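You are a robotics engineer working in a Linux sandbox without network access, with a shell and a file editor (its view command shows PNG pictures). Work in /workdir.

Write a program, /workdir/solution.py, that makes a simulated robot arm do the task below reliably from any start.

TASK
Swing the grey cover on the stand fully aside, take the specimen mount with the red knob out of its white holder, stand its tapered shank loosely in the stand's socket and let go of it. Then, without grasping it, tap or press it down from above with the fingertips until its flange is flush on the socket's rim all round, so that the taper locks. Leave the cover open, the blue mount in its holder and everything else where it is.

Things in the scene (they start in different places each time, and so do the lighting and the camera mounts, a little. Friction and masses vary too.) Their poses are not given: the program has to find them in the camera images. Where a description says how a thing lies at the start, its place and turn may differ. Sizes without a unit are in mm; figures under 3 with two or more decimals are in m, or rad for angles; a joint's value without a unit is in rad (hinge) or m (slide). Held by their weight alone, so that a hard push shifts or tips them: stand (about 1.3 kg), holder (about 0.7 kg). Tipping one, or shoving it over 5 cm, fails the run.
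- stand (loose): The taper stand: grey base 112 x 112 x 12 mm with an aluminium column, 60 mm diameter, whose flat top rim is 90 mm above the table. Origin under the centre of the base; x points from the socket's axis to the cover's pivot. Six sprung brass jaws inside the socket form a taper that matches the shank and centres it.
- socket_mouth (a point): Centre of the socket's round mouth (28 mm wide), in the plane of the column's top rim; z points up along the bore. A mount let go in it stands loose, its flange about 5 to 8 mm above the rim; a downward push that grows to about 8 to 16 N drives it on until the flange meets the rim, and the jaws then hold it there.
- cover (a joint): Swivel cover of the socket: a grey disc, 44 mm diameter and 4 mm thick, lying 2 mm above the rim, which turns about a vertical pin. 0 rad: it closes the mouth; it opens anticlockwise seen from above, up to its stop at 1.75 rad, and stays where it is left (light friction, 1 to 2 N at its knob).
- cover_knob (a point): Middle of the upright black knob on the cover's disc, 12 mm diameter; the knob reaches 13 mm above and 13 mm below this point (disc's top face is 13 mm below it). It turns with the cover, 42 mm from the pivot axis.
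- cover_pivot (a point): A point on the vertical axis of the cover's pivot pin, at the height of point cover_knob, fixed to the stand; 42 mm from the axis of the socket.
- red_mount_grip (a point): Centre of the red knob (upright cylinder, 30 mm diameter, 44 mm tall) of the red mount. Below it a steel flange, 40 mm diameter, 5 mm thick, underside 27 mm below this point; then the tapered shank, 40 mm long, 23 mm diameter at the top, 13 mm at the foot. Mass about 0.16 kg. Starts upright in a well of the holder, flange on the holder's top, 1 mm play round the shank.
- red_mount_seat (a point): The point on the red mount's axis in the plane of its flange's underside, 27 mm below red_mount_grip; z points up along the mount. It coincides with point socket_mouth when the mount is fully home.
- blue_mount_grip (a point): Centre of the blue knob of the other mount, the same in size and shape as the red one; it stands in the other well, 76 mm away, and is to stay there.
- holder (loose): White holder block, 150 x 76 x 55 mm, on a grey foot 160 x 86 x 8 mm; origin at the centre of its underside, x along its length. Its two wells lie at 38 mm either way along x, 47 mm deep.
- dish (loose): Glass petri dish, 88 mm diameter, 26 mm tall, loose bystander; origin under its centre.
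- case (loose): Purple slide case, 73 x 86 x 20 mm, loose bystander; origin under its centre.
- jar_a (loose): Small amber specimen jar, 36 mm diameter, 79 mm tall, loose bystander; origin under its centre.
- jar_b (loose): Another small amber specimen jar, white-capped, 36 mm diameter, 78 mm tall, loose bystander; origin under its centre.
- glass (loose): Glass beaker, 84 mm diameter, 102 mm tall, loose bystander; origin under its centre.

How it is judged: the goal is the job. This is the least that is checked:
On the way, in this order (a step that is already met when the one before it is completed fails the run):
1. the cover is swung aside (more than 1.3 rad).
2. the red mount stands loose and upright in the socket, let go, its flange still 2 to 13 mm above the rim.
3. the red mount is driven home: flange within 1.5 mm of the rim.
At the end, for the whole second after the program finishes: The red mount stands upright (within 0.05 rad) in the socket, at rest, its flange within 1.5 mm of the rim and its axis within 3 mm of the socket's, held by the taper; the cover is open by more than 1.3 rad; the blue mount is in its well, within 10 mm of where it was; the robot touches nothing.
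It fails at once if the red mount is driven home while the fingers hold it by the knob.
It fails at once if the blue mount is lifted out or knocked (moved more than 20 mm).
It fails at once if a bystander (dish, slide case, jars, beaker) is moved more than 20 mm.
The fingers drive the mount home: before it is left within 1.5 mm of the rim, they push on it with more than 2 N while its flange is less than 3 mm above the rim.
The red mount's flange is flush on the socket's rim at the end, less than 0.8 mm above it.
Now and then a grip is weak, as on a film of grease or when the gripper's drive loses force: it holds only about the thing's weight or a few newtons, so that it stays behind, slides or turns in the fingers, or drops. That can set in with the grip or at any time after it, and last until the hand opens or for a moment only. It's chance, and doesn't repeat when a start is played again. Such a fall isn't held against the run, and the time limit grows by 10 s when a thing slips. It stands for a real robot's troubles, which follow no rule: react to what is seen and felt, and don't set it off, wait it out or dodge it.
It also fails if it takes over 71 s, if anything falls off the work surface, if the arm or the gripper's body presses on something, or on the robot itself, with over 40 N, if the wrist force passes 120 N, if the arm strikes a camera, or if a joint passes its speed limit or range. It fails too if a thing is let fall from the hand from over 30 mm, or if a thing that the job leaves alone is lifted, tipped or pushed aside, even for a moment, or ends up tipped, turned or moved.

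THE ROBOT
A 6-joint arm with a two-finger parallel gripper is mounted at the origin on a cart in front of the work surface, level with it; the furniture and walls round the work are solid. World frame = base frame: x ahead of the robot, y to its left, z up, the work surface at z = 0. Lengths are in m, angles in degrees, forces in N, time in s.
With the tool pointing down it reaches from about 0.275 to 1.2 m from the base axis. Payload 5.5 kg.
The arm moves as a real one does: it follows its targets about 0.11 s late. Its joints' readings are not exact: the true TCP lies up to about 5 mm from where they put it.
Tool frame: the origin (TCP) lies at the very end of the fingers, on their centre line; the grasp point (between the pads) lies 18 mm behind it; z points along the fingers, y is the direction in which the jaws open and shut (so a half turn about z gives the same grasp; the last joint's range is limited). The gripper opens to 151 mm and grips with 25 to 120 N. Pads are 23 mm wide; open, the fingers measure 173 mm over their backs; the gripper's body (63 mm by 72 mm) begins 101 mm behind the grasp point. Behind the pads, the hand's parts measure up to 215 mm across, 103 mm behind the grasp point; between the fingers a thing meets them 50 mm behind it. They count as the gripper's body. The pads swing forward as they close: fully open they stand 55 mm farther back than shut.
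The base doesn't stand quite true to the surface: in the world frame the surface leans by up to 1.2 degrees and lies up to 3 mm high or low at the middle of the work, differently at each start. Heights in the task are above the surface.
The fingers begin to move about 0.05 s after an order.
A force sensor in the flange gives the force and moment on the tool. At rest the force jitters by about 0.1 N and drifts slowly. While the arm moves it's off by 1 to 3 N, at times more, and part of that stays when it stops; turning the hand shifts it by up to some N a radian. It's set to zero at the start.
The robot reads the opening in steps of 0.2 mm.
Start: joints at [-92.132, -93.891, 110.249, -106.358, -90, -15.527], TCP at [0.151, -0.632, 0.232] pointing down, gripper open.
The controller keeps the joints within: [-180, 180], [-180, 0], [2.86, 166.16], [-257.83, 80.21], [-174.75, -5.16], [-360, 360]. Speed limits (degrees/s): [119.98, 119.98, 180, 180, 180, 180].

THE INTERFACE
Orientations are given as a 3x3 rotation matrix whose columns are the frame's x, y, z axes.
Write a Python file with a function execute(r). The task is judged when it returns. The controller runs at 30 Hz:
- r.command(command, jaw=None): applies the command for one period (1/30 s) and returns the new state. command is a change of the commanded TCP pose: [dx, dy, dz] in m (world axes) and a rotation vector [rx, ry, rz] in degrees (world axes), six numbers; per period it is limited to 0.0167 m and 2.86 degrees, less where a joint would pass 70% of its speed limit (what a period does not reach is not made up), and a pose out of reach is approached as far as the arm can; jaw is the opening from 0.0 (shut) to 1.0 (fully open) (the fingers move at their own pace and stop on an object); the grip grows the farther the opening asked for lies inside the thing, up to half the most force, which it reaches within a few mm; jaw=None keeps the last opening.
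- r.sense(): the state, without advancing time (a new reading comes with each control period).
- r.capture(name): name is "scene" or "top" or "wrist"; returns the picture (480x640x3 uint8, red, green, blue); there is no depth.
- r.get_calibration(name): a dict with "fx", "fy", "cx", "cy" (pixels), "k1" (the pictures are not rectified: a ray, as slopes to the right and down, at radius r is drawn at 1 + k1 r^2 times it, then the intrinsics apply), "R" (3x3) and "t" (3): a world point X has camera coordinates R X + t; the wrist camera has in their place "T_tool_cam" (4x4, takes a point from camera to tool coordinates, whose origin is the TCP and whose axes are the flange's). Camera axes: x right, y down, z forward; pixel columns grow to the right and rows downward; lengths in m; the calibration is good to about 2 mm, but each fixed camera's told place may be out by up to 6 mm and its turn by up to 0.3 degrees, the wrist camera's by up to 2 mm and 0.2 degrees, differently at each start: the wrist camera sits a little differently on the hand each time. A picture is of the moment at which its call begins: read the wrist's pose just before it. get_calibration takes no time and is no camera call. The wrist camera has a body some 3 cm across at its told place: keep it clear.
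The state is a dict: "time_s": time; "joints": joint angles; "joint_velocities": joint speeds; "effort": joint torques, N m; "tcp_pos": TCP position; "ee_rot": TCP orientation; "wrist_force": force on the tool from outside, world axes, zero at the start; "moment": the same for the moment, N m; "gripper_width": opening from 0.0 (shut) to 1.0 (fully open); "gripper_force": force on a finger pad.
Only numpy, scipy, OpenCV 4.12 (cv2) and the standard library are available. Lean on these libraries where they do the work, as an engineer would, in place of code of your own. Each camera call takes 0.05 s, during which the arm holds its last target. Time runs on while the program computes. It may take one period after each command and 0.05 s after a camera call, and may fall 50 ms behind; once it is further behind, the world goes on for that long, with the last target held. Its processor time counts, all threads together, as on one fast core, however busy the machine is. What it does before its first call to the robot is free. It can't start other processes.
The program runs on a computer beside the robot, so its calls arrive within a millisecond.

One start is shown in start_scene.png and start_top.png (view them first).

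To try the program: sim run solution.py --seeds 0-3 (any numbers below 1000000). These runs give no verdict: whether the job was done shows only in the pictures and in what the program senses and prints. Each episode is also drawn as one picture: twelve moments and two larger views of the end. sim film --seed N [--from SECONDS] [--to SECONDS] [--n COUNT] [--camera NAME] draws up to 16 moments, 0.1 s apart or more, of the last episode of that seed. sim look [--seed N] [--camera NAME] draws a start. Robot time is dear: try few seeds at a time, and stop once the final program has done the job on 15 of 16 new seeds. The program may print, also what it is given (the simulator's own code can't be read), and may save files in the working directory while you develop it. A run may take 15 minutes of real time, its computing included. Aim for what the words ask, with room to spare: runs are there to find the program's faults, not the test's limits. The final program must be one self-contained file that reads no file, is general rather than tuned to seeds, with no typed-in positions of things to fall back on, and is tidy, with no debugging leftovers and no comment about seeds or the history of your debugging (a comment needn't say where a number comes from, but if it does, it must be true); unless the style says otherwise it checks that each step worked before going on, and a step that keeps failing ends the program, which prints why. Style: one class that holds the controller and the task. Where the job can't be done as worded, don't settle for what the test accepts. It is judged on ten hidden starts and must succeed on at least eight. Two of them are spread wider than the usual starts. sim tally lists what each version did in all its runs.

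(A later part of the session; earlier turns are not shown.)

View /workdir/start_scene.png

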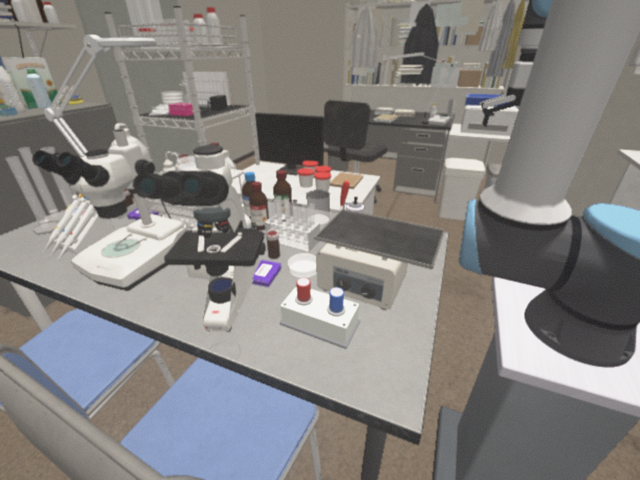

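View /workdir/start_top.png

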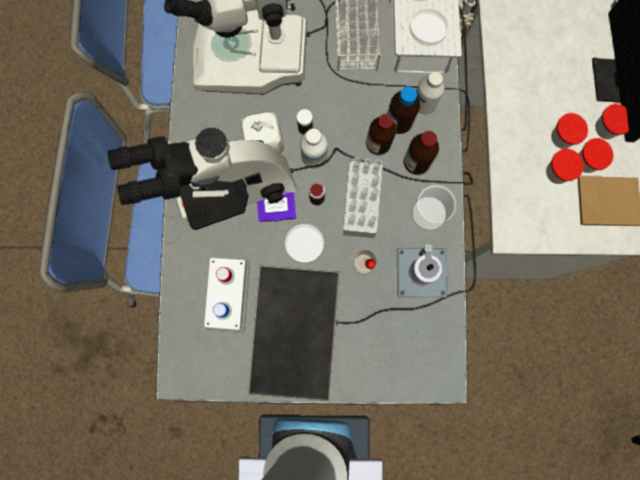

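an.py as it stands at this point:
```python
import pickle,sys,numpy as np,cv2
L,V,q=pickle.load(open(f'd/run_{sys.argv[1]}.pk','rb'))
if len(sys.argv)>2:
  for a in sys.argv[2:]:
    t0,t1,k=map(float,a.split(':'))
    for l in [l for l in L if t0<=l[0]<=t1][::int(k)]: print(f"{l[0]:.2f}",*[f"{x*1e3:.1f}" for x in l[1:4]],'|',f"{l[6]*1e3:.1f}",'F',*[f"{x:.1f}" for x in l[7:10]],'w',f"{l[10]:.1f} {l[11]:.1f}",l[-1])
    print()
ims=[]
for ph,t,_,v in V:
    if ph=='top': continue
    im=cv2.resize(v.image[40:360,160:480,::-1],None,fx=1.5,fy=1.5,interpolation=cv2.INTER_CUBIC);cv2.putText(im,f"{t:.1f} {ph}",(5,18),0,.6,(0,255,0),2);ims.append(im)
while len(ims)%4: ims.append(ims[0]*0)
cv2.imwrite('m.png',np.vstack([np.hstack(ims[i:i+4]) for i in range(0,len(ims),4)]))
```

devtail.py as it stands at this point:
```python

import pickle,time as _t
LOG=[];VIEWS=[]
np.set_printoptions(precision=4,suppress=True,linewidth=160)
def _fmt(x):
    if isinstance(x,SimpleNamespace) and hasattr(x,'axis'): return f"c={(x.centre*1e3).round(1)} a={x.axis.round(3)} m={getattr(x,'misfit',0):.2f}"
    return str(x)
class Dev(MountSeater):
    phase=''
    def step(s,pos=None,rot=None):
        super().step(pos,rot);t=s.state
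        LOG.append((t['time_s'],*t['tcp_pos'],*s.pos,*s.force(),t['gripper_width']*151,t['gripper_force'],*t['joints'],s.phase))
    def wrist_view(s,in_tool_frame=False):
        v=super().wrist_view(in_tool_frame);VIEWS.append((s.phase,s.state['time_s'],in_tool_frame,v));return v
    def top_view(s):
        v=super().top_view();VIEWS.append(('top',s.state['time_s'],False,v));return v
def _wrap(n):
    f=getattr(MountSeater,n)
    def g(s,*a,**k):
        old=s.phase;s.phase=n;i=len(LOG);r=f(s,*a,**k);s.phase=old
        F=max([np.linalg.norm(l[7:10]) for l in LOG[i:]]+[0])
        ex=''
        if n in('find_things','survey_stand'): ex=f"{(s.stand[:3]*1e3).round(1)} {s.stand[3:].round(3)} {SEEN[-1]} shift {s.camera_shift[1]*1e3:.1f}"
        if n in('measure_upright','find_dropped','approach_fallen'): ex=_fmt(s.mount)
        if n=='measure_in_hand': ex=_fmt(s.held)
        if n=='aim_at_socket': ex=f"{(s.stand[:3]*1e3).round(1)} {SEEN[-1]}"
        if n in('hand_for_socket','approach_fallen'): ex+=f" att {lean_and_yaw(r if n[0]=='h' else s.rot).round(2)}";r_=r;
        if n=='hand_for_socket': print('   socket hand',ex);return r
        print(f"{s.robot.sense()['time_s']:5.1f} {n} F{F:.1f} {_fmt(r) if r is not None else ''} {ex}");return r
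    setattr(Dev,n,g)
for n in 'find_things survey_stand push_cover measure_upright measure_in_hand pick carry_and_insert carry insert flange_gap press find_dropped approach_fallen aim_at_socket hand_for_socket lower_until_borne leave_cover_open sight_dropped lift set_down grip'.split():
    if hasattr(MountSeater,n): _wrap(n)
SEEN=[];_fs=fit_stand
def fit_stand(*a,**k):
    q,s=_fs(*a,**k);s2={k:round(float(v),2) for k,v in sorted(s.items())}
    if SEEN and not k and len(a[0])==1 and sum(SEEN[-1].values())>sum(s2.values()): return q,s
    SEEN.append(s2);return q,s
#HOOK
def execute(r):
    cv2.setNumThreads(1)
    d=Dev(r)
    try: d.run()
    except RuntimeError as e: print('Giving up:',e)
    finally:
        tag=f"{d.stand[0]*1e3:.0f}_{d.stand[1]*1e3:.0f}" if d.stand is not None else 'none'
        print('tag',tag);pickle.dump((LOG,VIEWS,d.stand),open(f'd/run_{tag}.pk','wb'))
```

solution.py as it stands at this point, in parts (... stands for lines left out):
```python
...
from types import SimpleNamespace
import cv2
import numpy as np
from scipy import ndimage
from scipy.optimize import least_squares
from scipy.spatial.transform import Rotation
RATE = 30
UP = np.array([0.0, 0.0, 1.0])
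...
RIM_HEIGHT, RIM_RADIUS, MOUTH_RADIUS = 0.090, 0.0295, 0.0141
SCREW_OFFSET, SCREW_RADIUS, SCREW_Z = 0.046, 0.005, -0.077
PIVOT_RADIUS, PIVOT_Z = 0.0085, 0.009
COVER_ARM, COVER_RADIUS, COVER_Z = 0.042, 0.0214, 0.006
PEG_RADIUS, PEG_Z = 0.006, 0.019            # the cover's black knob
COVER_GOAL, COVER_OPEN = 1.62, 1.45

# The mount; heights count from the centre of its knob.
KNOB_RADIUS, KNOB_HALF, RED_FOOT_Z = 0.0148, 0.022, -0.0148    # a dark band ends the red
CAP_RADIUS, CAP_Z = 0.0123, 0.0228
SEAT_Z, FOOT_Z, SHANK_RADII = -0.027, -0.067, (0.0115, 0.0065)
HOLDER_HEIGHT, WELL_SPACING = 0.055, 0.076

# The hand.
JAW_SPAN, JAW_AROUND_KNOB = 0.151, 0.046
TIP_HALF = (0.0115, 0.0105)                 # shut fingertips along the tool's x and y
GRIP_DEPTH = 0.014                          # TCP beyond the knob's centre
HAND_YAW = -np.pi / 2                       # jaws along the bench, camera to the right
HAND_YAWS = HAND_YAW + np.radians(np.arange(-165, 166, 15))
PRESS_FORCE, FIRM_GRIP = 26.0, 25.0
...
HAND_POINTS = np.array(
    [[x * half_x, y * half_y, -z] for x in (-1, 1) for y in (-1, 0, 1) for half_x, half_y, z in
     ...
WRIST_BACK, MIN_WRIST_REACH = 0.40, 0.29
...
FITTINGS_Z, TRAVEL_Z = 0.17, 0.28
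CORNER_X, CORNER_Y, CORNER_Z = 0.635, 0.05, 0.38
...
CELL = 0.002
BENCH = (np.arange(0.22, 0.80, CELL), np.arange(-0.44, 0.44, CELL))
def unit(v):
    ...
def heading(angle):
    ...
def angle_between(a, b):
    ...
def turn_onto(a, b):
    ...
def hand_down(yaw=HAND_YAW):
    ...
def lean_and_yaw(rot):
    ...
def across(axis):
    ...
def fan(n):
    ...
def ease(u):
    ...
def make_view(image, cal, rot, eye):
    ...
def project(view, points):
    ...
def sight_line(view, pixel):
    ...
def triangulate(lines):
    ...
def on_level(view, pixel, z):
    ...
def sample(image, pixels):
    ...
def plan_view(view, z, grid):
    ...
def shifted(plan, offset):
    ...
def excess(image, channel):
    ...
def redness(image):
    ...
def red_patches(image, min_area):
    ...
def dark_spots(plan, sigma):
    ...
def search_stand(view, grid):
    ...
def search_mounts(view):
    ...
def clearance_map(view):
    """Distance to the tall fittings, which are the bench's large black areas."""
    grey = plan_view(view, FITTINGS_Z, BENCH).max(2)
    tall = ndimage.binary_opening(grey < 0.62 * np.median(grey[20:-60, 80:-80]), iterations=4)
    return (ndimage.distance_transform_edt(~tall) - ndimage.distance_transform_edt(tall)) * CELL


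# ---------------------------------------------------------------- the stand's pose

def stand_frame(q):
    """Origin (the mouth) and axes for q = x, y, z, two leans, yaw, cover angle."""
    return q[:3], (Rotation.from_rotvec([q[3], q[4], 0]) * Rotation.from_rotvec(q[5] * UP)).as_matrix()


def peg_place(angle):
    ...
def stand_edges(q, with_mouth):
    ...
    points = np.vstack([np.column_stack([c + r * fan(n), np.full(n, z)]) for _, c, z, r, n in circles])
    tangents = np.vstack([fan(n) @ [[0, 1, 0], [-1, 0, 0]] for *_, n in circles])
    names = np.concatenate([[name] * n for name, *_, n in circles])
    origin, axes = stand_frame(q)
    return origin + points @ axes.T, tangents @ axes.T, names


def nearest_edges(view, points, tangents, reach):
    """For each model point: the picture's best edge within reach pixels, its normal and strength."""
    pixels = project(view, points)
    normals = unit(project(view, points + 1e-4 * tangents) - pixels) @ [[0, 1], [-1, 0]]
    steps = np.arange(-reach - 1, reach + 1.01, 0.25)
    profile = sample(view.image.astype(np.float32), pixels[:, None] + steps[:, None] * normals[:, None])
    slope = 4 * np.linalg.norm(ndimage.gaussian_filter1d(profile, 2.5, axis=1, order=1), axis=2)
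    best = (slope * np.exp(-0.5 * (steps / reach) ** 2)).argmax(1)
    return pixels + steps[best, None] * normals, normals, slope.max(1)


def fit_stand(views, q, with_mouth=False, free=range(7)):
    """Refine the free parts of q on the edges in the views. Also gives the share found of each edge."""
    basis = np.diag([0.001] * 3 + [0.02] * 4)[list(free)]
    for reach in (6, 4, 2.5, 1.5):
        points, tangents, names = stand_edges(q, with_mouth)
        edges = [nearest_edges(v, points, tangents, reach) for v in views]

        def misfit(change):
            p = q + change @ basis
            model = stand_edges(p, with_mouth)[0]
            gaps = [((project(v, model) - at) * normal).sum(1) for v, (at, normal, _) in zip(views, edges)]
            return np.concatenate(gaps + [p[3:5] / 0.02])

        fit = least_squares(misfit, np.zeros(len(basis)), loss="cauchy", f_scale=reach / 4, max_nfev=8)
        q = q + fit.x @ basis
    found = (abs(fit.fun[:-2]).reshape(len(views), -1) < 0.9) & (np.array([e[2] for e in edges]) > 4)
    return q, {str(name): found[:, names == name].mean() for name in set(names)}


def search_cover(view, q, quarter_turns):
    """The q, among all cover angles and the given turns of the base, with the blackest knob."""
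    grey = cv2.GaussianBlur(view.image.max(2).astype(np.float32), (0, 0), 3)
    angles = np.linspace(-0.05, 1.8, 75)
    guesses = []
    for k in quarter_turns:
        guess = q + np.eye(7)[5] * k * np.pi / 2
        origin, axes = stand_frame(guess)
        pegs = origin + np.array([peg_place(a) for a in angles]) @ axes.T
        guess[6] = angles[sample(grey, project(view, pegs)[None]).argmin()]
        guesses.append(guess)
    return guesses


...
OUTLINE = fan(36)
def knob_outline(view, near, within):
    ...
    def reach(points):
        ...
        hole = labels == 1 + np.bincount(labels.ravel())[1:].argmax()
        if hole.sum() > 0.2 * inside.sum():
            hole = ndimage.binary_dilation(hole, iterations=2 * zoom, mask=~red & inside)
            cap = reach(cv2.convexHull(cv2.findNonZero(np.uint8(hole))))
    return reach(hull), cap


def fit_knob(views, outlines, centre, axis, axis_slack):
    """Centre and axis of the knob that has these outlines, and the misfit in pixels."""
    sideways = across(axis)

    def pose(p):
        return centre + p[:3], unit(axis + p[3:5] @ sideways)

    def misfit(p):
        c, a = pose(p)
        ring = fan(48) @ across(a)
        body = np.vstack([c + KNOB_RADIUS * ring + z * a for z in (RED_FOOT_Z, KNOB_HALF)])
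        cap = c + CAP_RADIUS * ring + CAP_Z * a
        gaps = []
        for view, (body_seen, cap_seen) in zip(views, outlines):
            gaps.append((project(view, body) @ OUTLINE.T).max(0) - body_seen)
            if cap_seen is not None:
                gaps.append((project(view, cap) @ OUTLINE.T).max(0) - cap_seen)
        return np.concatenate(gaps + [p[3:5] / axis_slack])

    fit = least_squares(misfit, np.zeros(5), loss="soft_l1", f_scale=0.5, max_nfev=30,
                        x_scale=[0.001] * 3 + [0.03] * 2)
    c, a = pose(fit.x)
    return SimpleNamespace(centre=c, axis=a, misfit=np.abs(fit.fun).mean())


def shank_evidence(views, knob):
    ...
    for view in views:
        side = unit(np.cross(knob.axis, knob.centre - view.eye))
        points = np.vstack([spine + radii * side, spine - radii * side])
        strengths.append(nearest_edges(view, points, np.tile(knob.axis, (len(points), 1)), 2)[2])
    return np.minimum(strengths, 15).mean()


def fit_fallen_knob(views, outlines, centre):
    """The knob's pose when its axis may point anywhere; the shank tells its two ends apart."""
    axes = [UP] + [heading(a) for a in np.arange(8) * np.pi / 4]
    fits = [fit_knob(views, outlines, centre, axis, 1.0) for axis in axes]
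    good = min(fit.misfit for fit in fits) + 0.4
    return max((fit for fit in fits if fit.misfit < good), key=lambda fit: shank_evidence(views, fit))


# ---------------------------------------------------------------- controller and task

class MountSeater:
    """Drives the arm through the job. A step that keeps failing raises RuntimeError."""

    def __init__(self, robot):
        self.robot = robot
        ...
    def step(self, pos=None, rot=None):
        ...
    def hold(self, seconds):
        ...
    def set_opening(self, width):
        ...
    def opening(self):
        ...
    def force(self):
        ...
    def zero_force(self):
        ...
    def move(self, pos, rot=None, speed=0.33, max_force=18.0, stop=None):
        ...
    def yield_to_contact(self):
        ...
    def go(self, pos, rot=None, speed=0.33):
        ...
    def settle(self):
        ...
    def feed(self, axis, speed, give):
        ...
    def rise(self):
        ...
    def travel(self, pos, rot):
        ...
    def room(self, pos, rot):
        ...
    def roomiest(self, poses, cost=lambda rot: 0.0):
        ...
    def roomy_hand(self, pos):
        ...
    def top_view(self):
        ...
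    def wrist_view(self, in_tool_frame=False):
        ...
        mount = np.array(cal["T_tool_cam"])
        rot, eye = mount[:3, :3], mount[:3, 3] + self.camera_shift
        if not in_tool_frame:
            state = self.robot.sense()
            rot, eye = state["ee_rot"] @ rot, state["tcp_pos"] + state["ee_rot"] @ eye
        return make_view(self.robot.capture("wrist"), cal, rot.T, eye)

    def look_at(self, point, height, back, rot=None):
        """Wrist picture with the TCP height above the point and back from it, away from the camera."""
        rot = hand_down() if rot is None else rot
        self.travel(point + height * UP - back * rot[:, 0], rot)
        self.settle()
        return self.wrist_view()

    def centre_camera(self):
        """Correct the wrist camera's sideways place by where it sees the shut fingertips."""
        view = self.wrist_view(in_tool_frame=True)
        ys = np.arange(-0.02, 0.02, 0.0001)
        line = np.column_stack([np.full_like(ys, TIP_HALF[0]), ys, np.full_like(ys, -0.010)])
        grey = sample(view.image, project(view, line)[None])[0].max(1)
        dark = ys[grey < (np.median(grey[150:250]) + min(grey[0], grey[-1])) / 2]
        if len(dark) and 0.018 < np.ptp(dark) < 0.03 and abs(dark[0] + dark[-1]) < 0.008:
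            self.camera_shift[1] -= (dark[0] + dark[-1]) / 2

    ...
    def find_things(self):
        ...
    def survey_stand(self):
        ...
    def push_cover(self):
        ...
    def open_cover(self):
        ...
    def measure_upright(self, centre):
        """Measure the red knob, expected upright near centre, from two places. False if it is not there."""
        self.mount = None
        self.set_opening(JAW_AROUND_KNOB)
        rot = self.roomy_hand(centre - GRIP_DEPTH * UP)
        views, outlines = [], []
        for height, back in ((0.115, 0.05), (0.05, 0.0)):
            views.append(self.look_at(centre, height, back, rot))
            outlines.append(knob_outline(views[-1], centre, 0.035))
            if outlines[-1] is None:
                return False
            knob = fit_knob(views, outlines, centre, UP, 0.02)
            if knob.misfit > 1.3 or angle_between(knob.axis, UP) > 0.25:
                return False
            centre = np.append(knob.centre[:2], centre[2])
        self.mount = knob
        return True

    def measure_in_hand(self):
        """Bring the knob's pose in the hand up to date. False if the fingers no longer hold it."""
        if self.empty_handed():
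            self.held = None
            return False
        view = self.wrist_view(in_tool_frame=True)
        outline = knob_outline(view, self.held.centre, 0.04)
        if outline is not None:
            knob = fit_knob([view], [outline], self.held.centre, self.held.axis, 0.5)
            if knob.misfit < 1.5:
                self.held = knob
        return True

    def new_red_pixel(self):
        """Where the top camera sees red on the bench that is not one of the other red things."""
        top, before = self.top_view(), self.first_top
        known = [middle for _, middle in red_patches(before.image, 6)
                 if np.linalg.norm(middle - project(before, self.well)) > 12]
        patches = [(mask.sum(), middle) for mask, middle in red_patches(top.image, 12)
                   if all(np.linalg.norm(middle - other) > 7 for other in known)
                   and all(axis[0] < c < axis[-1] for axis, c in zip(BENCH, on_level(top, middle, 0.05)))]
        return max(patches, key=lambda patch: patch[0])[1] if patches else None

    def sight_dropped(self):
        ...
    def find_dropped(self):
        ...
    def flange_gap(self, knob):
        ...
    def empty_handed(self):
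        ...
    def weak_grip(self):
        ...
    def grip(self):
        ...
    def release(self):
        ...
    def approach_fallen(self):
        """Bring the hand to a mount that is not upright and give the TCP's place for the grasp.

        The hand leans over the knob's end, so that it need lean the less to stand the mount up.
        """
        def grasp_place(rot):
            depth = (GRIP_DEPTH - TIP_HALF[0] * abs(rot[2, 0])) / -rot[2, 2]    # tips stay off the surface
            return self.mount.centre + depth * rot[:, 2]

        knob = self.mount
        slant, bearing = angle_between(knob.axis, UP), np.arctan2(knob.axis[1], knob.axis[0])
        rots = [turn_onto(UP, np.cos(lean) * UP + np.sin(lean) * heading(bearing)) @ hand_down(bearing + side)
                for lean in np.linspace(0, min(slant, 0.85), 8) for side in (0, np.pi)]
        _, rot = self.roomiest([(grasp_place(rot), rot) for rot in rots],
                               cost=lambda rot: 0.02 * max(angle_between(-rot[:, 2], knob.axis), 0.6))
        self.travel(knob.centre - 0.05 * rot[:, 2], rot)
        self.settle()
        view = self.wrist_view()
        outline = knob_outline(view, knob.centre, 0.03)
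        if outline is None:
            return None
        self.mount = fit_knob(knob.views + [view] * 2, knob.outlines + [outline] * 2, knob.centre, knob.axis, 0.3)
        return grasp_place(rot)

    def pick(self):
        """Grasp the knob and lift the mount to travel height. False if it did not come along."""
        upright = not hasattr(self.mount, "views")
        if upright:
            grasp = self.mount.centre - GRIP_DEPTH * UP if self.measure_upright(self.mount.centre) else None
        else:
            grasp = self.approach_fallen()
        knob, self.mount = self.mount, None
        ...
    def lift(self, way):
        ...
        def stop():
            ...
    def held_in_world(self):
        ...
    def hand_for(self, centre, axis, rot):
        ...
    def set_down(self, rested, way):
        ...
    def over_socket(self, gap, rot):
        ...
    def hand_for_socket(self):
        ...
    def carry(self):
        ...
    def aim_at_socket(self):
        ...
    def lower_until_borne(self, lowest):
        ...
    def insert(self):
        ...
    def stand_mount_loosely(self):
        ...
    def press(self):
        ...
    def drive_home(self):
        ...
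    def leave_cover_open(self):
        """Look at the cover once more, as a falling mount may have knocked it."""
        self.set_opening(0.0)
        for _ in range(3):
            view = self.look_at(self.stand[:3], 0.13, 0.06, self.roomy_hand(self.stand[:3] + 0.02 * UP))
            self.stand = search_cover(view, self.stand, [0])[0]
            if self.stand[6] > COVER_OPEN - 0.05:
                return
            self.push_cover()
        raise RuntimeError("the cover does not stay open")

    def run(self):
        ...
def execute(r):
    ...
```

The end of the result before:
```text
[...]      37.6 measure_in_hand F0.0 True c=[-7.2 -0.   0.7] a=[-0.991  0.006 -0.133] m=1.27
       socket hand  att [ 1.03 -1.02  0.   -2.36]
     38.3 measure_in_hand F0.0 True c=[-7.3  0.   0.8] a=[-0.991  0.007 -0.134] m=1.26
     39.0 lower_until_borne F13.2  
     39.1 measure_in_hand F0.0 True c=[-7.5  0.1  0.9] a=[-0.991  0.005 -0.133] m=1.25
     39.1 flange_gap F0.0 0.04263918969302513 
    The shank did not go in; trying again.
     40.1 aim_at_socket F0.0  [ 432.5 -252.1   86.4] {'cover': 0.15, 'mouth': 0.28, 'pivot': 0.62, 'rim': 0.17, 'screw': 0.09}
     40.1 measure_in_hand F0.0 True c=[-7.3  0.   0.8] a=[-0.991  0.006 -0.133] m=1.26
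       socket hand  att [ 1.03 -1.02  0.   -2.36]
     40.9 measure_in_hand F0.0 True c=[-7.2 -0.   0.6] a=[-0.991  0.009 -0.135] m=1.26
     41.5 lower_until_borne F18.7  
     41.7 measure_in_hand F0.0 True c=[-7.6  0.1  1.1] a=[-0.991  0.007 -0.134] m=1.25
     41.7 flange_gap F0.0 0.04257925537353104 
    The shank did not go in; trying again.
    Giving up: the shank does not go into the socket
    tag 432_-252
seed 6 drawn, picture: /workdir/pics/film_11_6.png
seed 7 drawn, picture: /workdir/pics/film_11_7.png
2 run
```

```bash
cd /workdir; python3 an.py 432_-252 ; python3 - <<'E'
import pickle,cv2,numpy as np
L,V,q=pickle.load(open('d/run_467_223.pk','rb'))
cv2.imwrite('m2.png',np.hstack([cv2.resize(v[3].image[150:430,150:520,::-1],None,fx=1.7,fy=1.7) for v in V if v[0]=='top'][::2]))
E
sim film --seed 6 --from 22.9 --to 24.5 --n 12 --camera wrist
```

View /workdir/m.png

View /workdir/m2.png

View /workdir/pics/film_11_7.png

```text
picture: /workdir/pics/part_1_6.png
```

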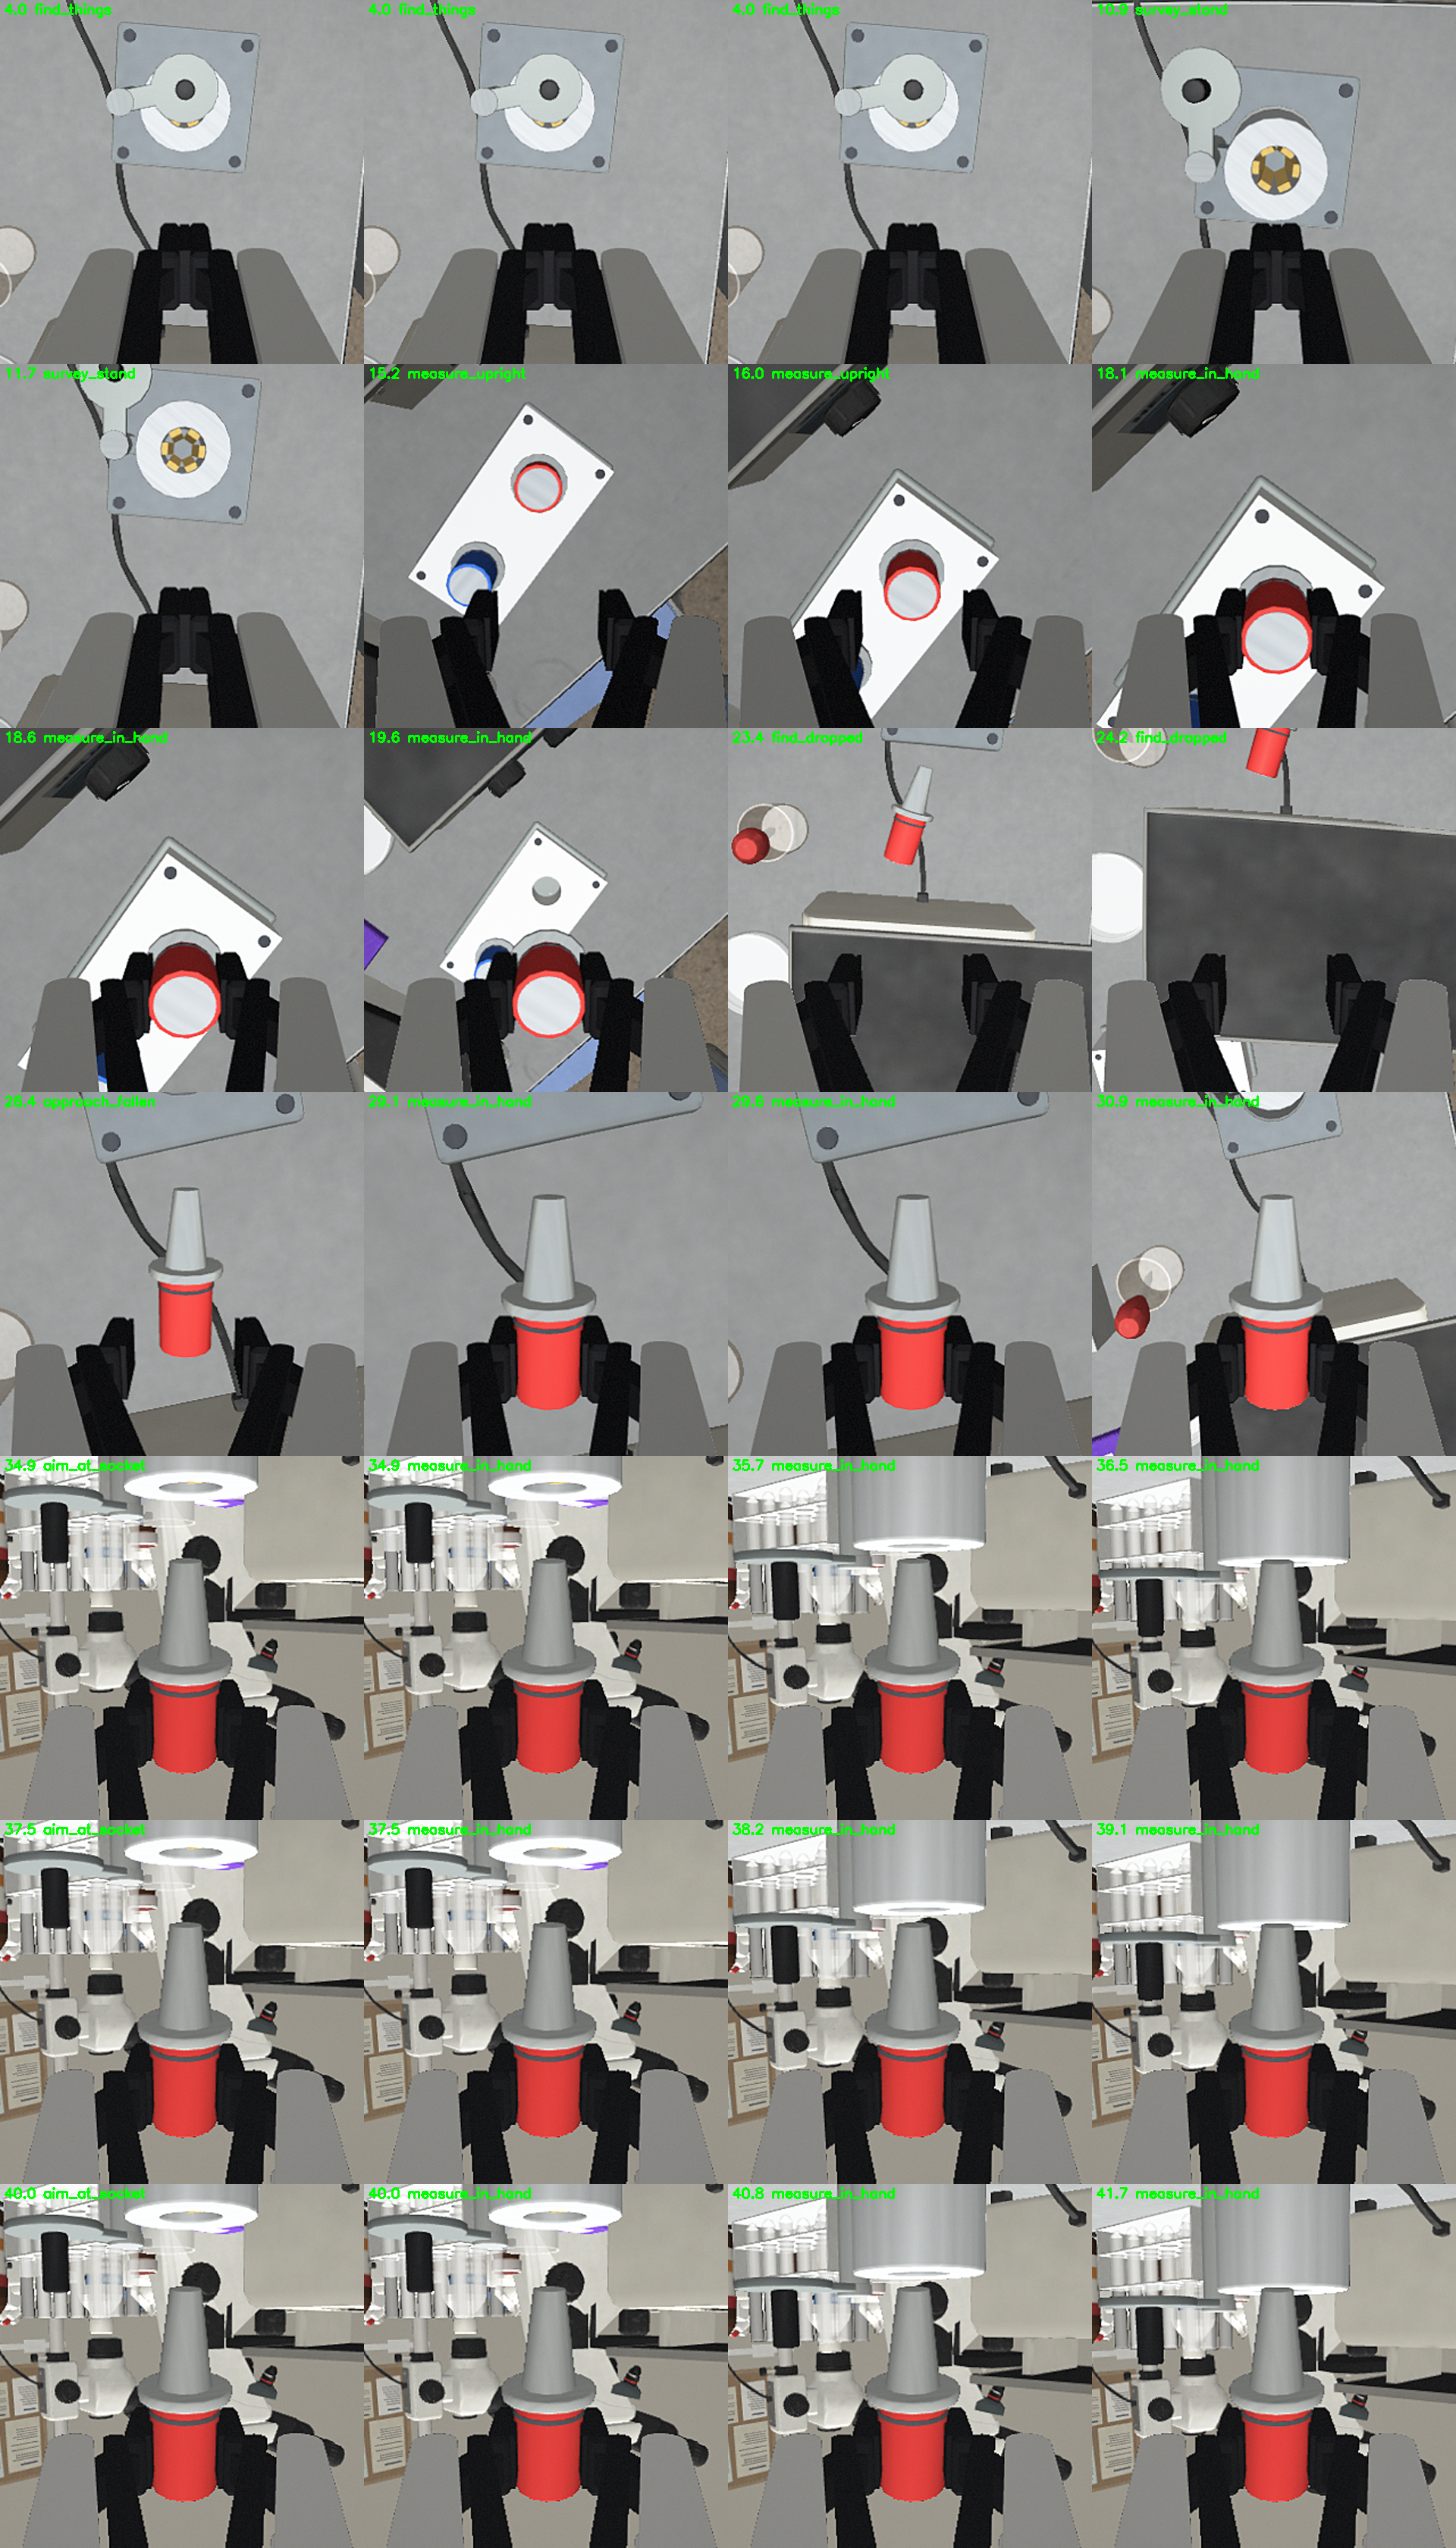

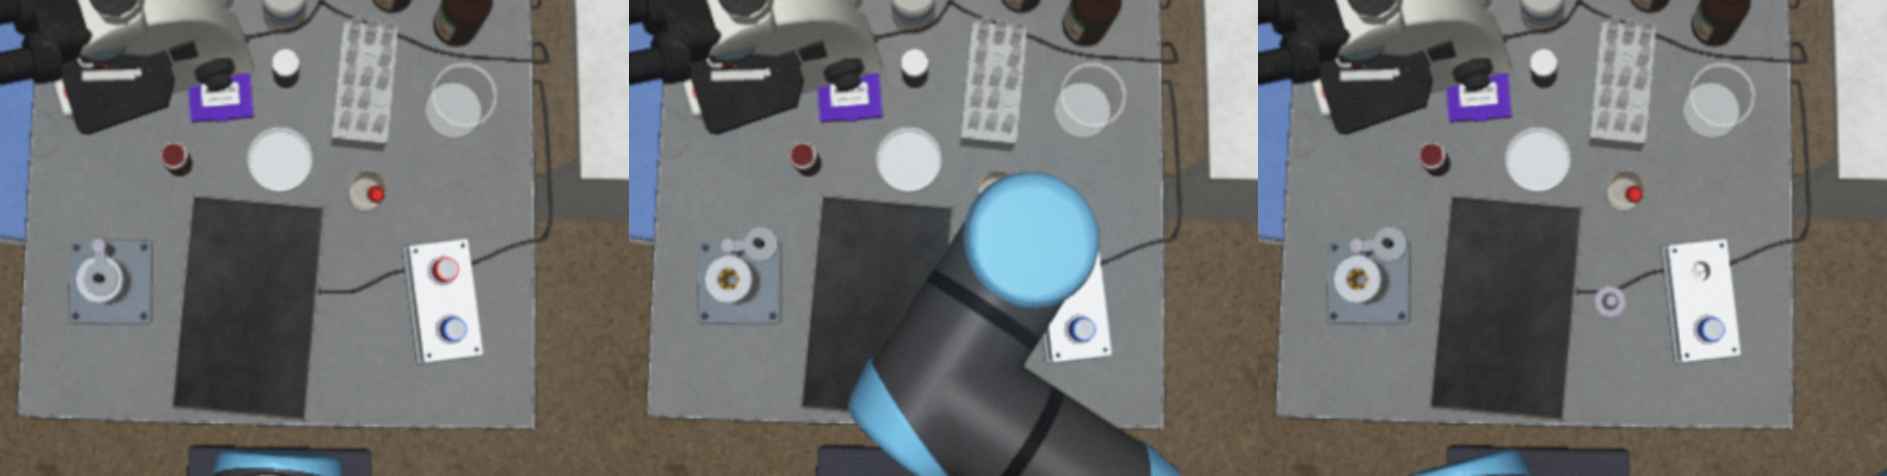

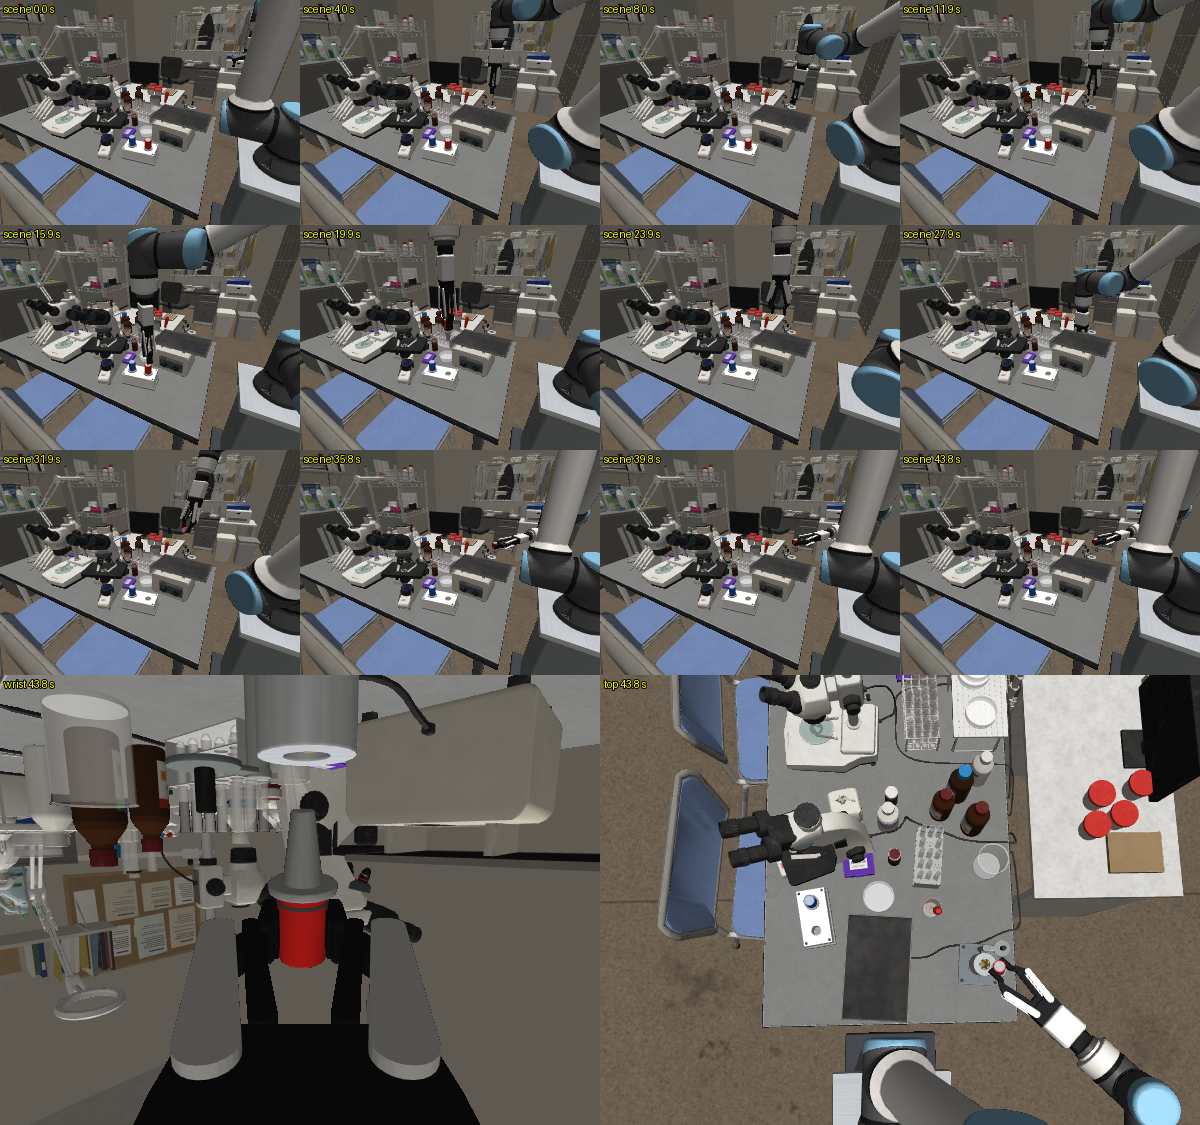

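```bash
cd /workdir; cat > p4.py <<'E'
s=open('solution.py').read()
def rep(a,b):
    global s
    assert s.count(a)==1,(s.count(a),a)
    s=s.replace(a,b)
def between(a,b,new):
    global s
    i=s.index(a);j=s.index(b,i);s=s[:i]+new+s[j:]
i=s.index("def nearest_edges");j=s.index("def fit_stand");ne=s[i:j];s=s[:i]+s[j:]
rep("# ---------------------------------------------------------------- the stand's pose\n",
"# ---------------------------------------------------------------- fitting models to edges\n\n"+ne+'''def fit_edges(views, model, size, prior=lambda p: []):
    """Parameters, sought from zero, that lay model(p, view) = (points, tangents) on the views' edges.

    Also tells, for each view and point, whether an edge was found there.
    """
    p = np.zeros(size)
    for reach in (6, 4, 2.5, 1.5):
        edges = [nearest_edges(v, *model(p, v), reach) for v in views]

        def gaps(p):
            return [((project(v, model(p, v)[0]) - at) * normal).sum(1) for v, (at, normal, _) in zip(views, edges)]

        p = least_squares(lambda p: np.concatenate(gaps(p) + [prior(p)]), p,
                          loss="cauchy", f_scale=reach / 4, max_nfev=8).x
    return p, (np.abs(gaps(p)) < 0.9) & (np.array([strength for *_, strength in edges]) > 4)


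# ---------------------------------------------------------------- the stand's pose
''')
between("    for reach in (6, 4, 2.5, 1.5):\n        points, tangents, names","def search_cover",'''    p, found = fit_edges(views, lambda p, _: stand_edges(q + p @ basis, with_mouth)[:2], len(basis),
                         prior=lambda p: (q + p @ basis)[3:5] / 0.02)
    names = stand_edges(q, with_mouth)[2]
    return q + p @ basis, {str(name): found[:, names == name].mean() for name in set(names)}


''')
between("def fit_knob(","    def misfit(p):\n        c, a",'''def nudged(knob, p):
    """The knob's centre and axis, shifted by p[:3] mm and tilted by p[3:] degrees."""
    return SimpleNamespace(centre=knob.centre + 0.001 * p[:3],
                           axis=unit(knob.axis + np.radians(p[3:]) @ across(knob.axis)))


def fit_knob(views, outlines, guess, axis_slack):
    """The knob's centre and axis that give these outlines, and the misfit in pixels."""
''')
rep("        c, a = pose(p)\n","        knob = nudged(guess, p)\n        c, a = knob.centre, knob.axis\n")
between("        return np.concatenate(gaps + [p[3:5] / axis_slack])","def fit_fallen_knob",'''        return np.concatenate(gaps + [np.radians(p[3:]) / axis_slack])

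    fit = least_squares(misfit, np.zeros(5), loss="soft_l1", f_scale=0.5, max_nfev=30)
    knob = nudged(guess, fit.x)
    knob.misfit = np.abs(fit.fun).mean()
    return knob


def side_edges(knob, view):
    """Points and tangents of the edges of a mount seen from its side: the shank's sides, the near arcs."""
    side = unit(np.cross(knob.axis, view.eye - knob.centre))
    facing = np.cross(side, knob.axis)
    along = np.linspace(0.25, 0.9, 12)[:, None]
    spine = (SEAT_Z + along * (FOOT_Z - SEAT_Z)) * knob.axis
    radii = SHANK_RADII[0] + along * (SHANK_RADII[1] - SHANK_RADII[0])
    points, tangents = [spine + radii * side, spine - radii * side], [np.tile(knob.axis, (24, 1))]
    for z, radius, span, count in ((KNOB_HALF, KNOB_RADIUS, 0.9, 12), (RED_FOOT_Z, KNOB_RADIUS, 0.9, 12),
                                   (-KNOB_HALF, FLANGE_RADIUS, 1.5, 20), (SEAT_Z, FLANGE_RADIUS, 1.5, 20),
                                   (FOOT_Z, SHANK_RADII[1], 1.2, 8)):
        a = np.linspace(-span, span, count)[:, None]
        points.append(z * knob.axis + radius * (np.cos(a) * facing + np.sin(a) * side))
        tangents.append(np.cos(a) * side - np.sin(a) * facing)
    return knob.centre + np.vstack(points), np.vstack(tangents)


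def fit_from_side(views, guess):
    """The knob's centre and axis from the whole mount's edges, and the share of them that was found."""
    p, found = fit_edges(views, lambda p, view: side_edges(nudged(guess, p), view), 5)
    knob = nudged(guess, p)
    knob.found = found.mean()
    return knob


''')
between("    fits = [fit_knob(views, outlines, centre, axis","# ---------------------------------------------------------------- controller",'''    fits = [fit_knob(views, outlines, SimpleNamespace(centre=centre, axis=axis), 1.0) for axis in axes]
    good = min(fit.misfit for fit in fits) + 0.4

    def edge_strength(knob):
        return np.minimum([nearest_edges(v, *side_edges(knob, v), 2)[2] for v in views], 15).mean()

    return max((fit for fit in fits if fit.misfit < good), key=edge_strength)


''')
rep("SEAT_Z, FOOT_Z, SHANK_RADII = -0.027, -0.067, (0.0115, 0.0065)","FLANGE_RADIUS, SEAT_Z = 0.0198, -0.027\nSHANK_RADII, FOOT_Z = (0.0115, 0.0065), -0.067")
between("        views, outlines = [], []\n        for height, back in ((0.115","            outlines.append(knob_outline(views[-1]",'''        aside = self.roomiest([(centre + 0.115 * UP + 0.05 * way, rot)
                               for way in (-rot[:, 0], rot[:, 1], -rot[:, 1])])[0] - centre
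        views, outlines = [], []
        for offset in (aside, 0.05 * UP):
            views.append(self.look_from(centre + offset, rot))
''')
rep("fit_knob(views, outlines, centre, UP, 0.02)","fit_knob(views, outlines, SimpleNamespace(centre=centre, axis=UP), 0.02)")
between("    def look_at(","    def centre_camera",'''    def look_from(self, pos, rot):
        self.travel(pos, rot)
        self.settle()
        return self.wrist_view()

    def look_at(self, point, height, back):
        """Wrist picture with the TCP height above the point and back from it, away from the camera."""
        return self.look_from(point + height * UP - back * heading(HAND_YAW), hand_down())

''')
rep(", self.roomy_hand(self.stand[:3] + 0.02 * UP))",")")
between("        if outline is not None:\n            knob = fit_knob([view]","    def new_red_pixel",'''        if outline is None:
            return True
        knob = fit_knob([view], [outline], self.held, 0.5)
        if angle_between(knob.axis, view.eye - knob.centre) > 0.75:     # the pads hide the knob's sides
            knob = max((fit_from_side([view], guess) for guess in (self.held, knob)), key=lambda fit: fit.found)
            trusted = knob.found > 0.45
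        else:
            trusted = knob.misfit < 1.5
        if trusted:
            self.held = knob
        return True

''')
rep("""        self.travel(knob.centre - 0.05 * rot[:, 2], rot)
        self.settle()
        view = self.wrist_view()
""","""        view = self.look_from(knob.centre - 0.05 * rot[:, 2], rot)
""")
rep("""        self.mount = fit_knob(knob.views + [view] * 2, knob.outlines + [outline] * 2, knob.centre, knob.axis, 0.3)
""","""        self.mount = fit_knob(knob.views + [view] * 2, knob.outlines + [outline] * 2, knob, 0.3)
        if slant > 1.0:
            refined = fit_from_side(knob.views + [view], self.mount)
            self.mount = refined if refined.found > 0.45 else self.mount
""")
open('solution.py','w').write(s)
E
python3 p4.py; cat > t4.py <<'E'
import pickle,time
from solution import *
np.set_printoptions(precision=3,suppress=True,linewidth=150)
ims=[]
def draw(v,k):
    px=project(v,side_edges(k,v)[0]);c=np.maximum(px.mean(0).astype(int)-[60,110],0)
    im=cv2.resize(v.image[c[1]:c[1]+220,c[0]:c[0]+120,::-1],None,fx=3,fy=3,interpolation=cv2.INTER_CUBIC)
    for q in (px-c+.5)*3-.5: cv2.circle(im,tuple(np.round(q).astype(int)),1,(0,255,0),-1)
    ims.append(im)
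for tag,c,W,H in(('432_-252',[.4732,-.1116,.0136],(10,11,12),(13,14,15,17,18)),('502_186',[.5276,.0003,.1858],(13,14,15),(16,17,19,20,21))):
    L,V,q=pickle.load(open(f'd/run_{tag}.pk','rb'));V=[v[3] for v in V if v[0]!='top']
    c=np.array(c);vs=[V[i] for i in W];O=[knob_outline(v,c,.03) for v in vs]
    t=time.time();k=fit_fallen_knob(vs[:2],O[:2],c);print(k,time.time()-t)
    k=fit_knob(vs+vs[2:],O+O[2:],k,.3);print(k);k=fit_from_side(vs,k);print(k);draw(vs[0],k);draw(vs[2],k)
    held=SimpleNamespace(centre=np.array([0,0,-.014]),axis=np.array([-.993,0,.11])) if tag[0]=='4' else SimpleNamespace(centre=np.array([0,0,-.008]),axis=unit(np.array([-.76,0,-.65])))
    for i in H:
        v=V[i];k=fit_knob([v],[knob_outline(v,held.centre,.04)],held,.5);t=time.time()
        f=[fit_from_side([v],g) for g in(held,k)];print([(x.centre*1e3,x.axis,round(x.found,2)) for x in f],round(time.time()-t,2))
        held=max(f,key=lambda x:x.found)
        if i in(H[0],H[-1]): draw(v,held)
cv2.imwrite('m.png',np.vstack([np.hstack(ims[:4]),np.hstack(ims[4:])]))
E
python3 t4.py
```

View /workdir/m.png

```text
namespace(centre=array([ 0.473, -0.112,  0.015]), axis=array([ 0.289,  0.957, -0.009]), misfit=np.float64(0.48414130440466896)) 0.5548367500305176
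namespace(centre=array([ 0.473, -0.111,  0.015]), axis=array([0.299, 0.953, 0.047]), misfit=np.float64(1.3002369485633198))
namespace(centre=array([ 0.472, -0.112,  0.016]), axis=array([ 0.287,  0.952, -0.105]), found=np.float64(0.8715277777777778))
[(array([  0.747,   0.074, -14.093]), array([-0.994,  0.   ,  0.108]), np.float64(0.94)), (array([  0.704,   0.115, -14.03 ]), array([-0.994,  0.002,  0.108]), np.float64(0.92))] 0.17
[(array([  0.743,   0.013, -14.005]), array([-0.994, -0.001,  0.106]), np.float64(0.94)), (array([-6.684,  0.038,  0.079]), array([-1.   , -0.003, -0.007]), np.float64(0.86))] 0.17
[(array([  0.623,  -0.136, -13.787]), array([-0.995, -0.002,  0.103]), np.float64(0.95)), (array([  0.565,  -0.111, -13.711]), array([-0.995, -0.002,  0.102]), np.float64(0.95))] 0.18
[(array([  0.811,  -0.014, -13.963]), array([-0.993, -0.003,  0.114]), np.float64(0.96)), (array([  0.842,   0.002, -14.014]), array([-0.993, -0.003,  0.115]), np.float64(0.97))] 0.18
[(array([  0.813,  -0.069, -13.985]), array([-0.993, -0.003,  0.115]), np.float64(0.95)), (array([  0.849,  -0.073, -14.076]), array([-0.993, -0.003,  0.116]), np.float64(0.97))] 0.18
namespace(centre=array([0.528, 0.   , 0.186]), axis=array([ 0.041,  0.996, -0.075]), misfit=np.float64(0.6542849961567354)) 0.5378789901733398
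namespace(centre=array([ 0.528, -0.   ,  0.187]), axis=array([ 0.044,  0.986, -0.159]), misfit=np.float64(0.5971548551789166))
namespace(centre=array([ 0.528, -0.   ,  0.186]), axis=array([ 0.055,  0.991, -0.124]), found=np.float64(0.7118055555555556))
[(array([  0.251,  -0.001, -11.284]), array([-0.735, -0.008, -0.678]), np.float64(0.83)), (array([  0.258,   0.057, -11.243]), array([-0.735, -0.005, -0.678]), np.float64(0.84))] 0.2
[(array([  0.254,   0.18 , -11.296]), array([-0.734,  0.003, -0.679]), np.float64(0.75)), (array([  0.262,   0.192, -11.316]), array([-0.734,  0.003, -0.679]), np.float64(0.74))] 0.16
[(array([  1.028,  -0.16 , -14.09 ]), array([-0.73 , -0.002, -0.683]), np.float64(0.85)), (array([  1.173,  -0.26 , -14.575]), array([-0.728, -0.003, -0.686]), np.float64(0.83))] 0.18
[(array([  0.877,  -0.285, -13.759]), array([-0.731, -0.004, -0.683]), np.float64(0.88)), (array([  0.863,  -0.28 , -13.678]), array([-0.731, -0.004, -0.682]), np.float64(0.89))] 0.2
[(array([  1.79 ,  -0.169, -17.808]), array([-0.704, -0.002, -0.71 ]), np.float64(0.69)), (array([  1.151,   0.005, -14.737]), array([-0.727,  0.004, -0.686]), np.float64(0.73))] 0.2
```

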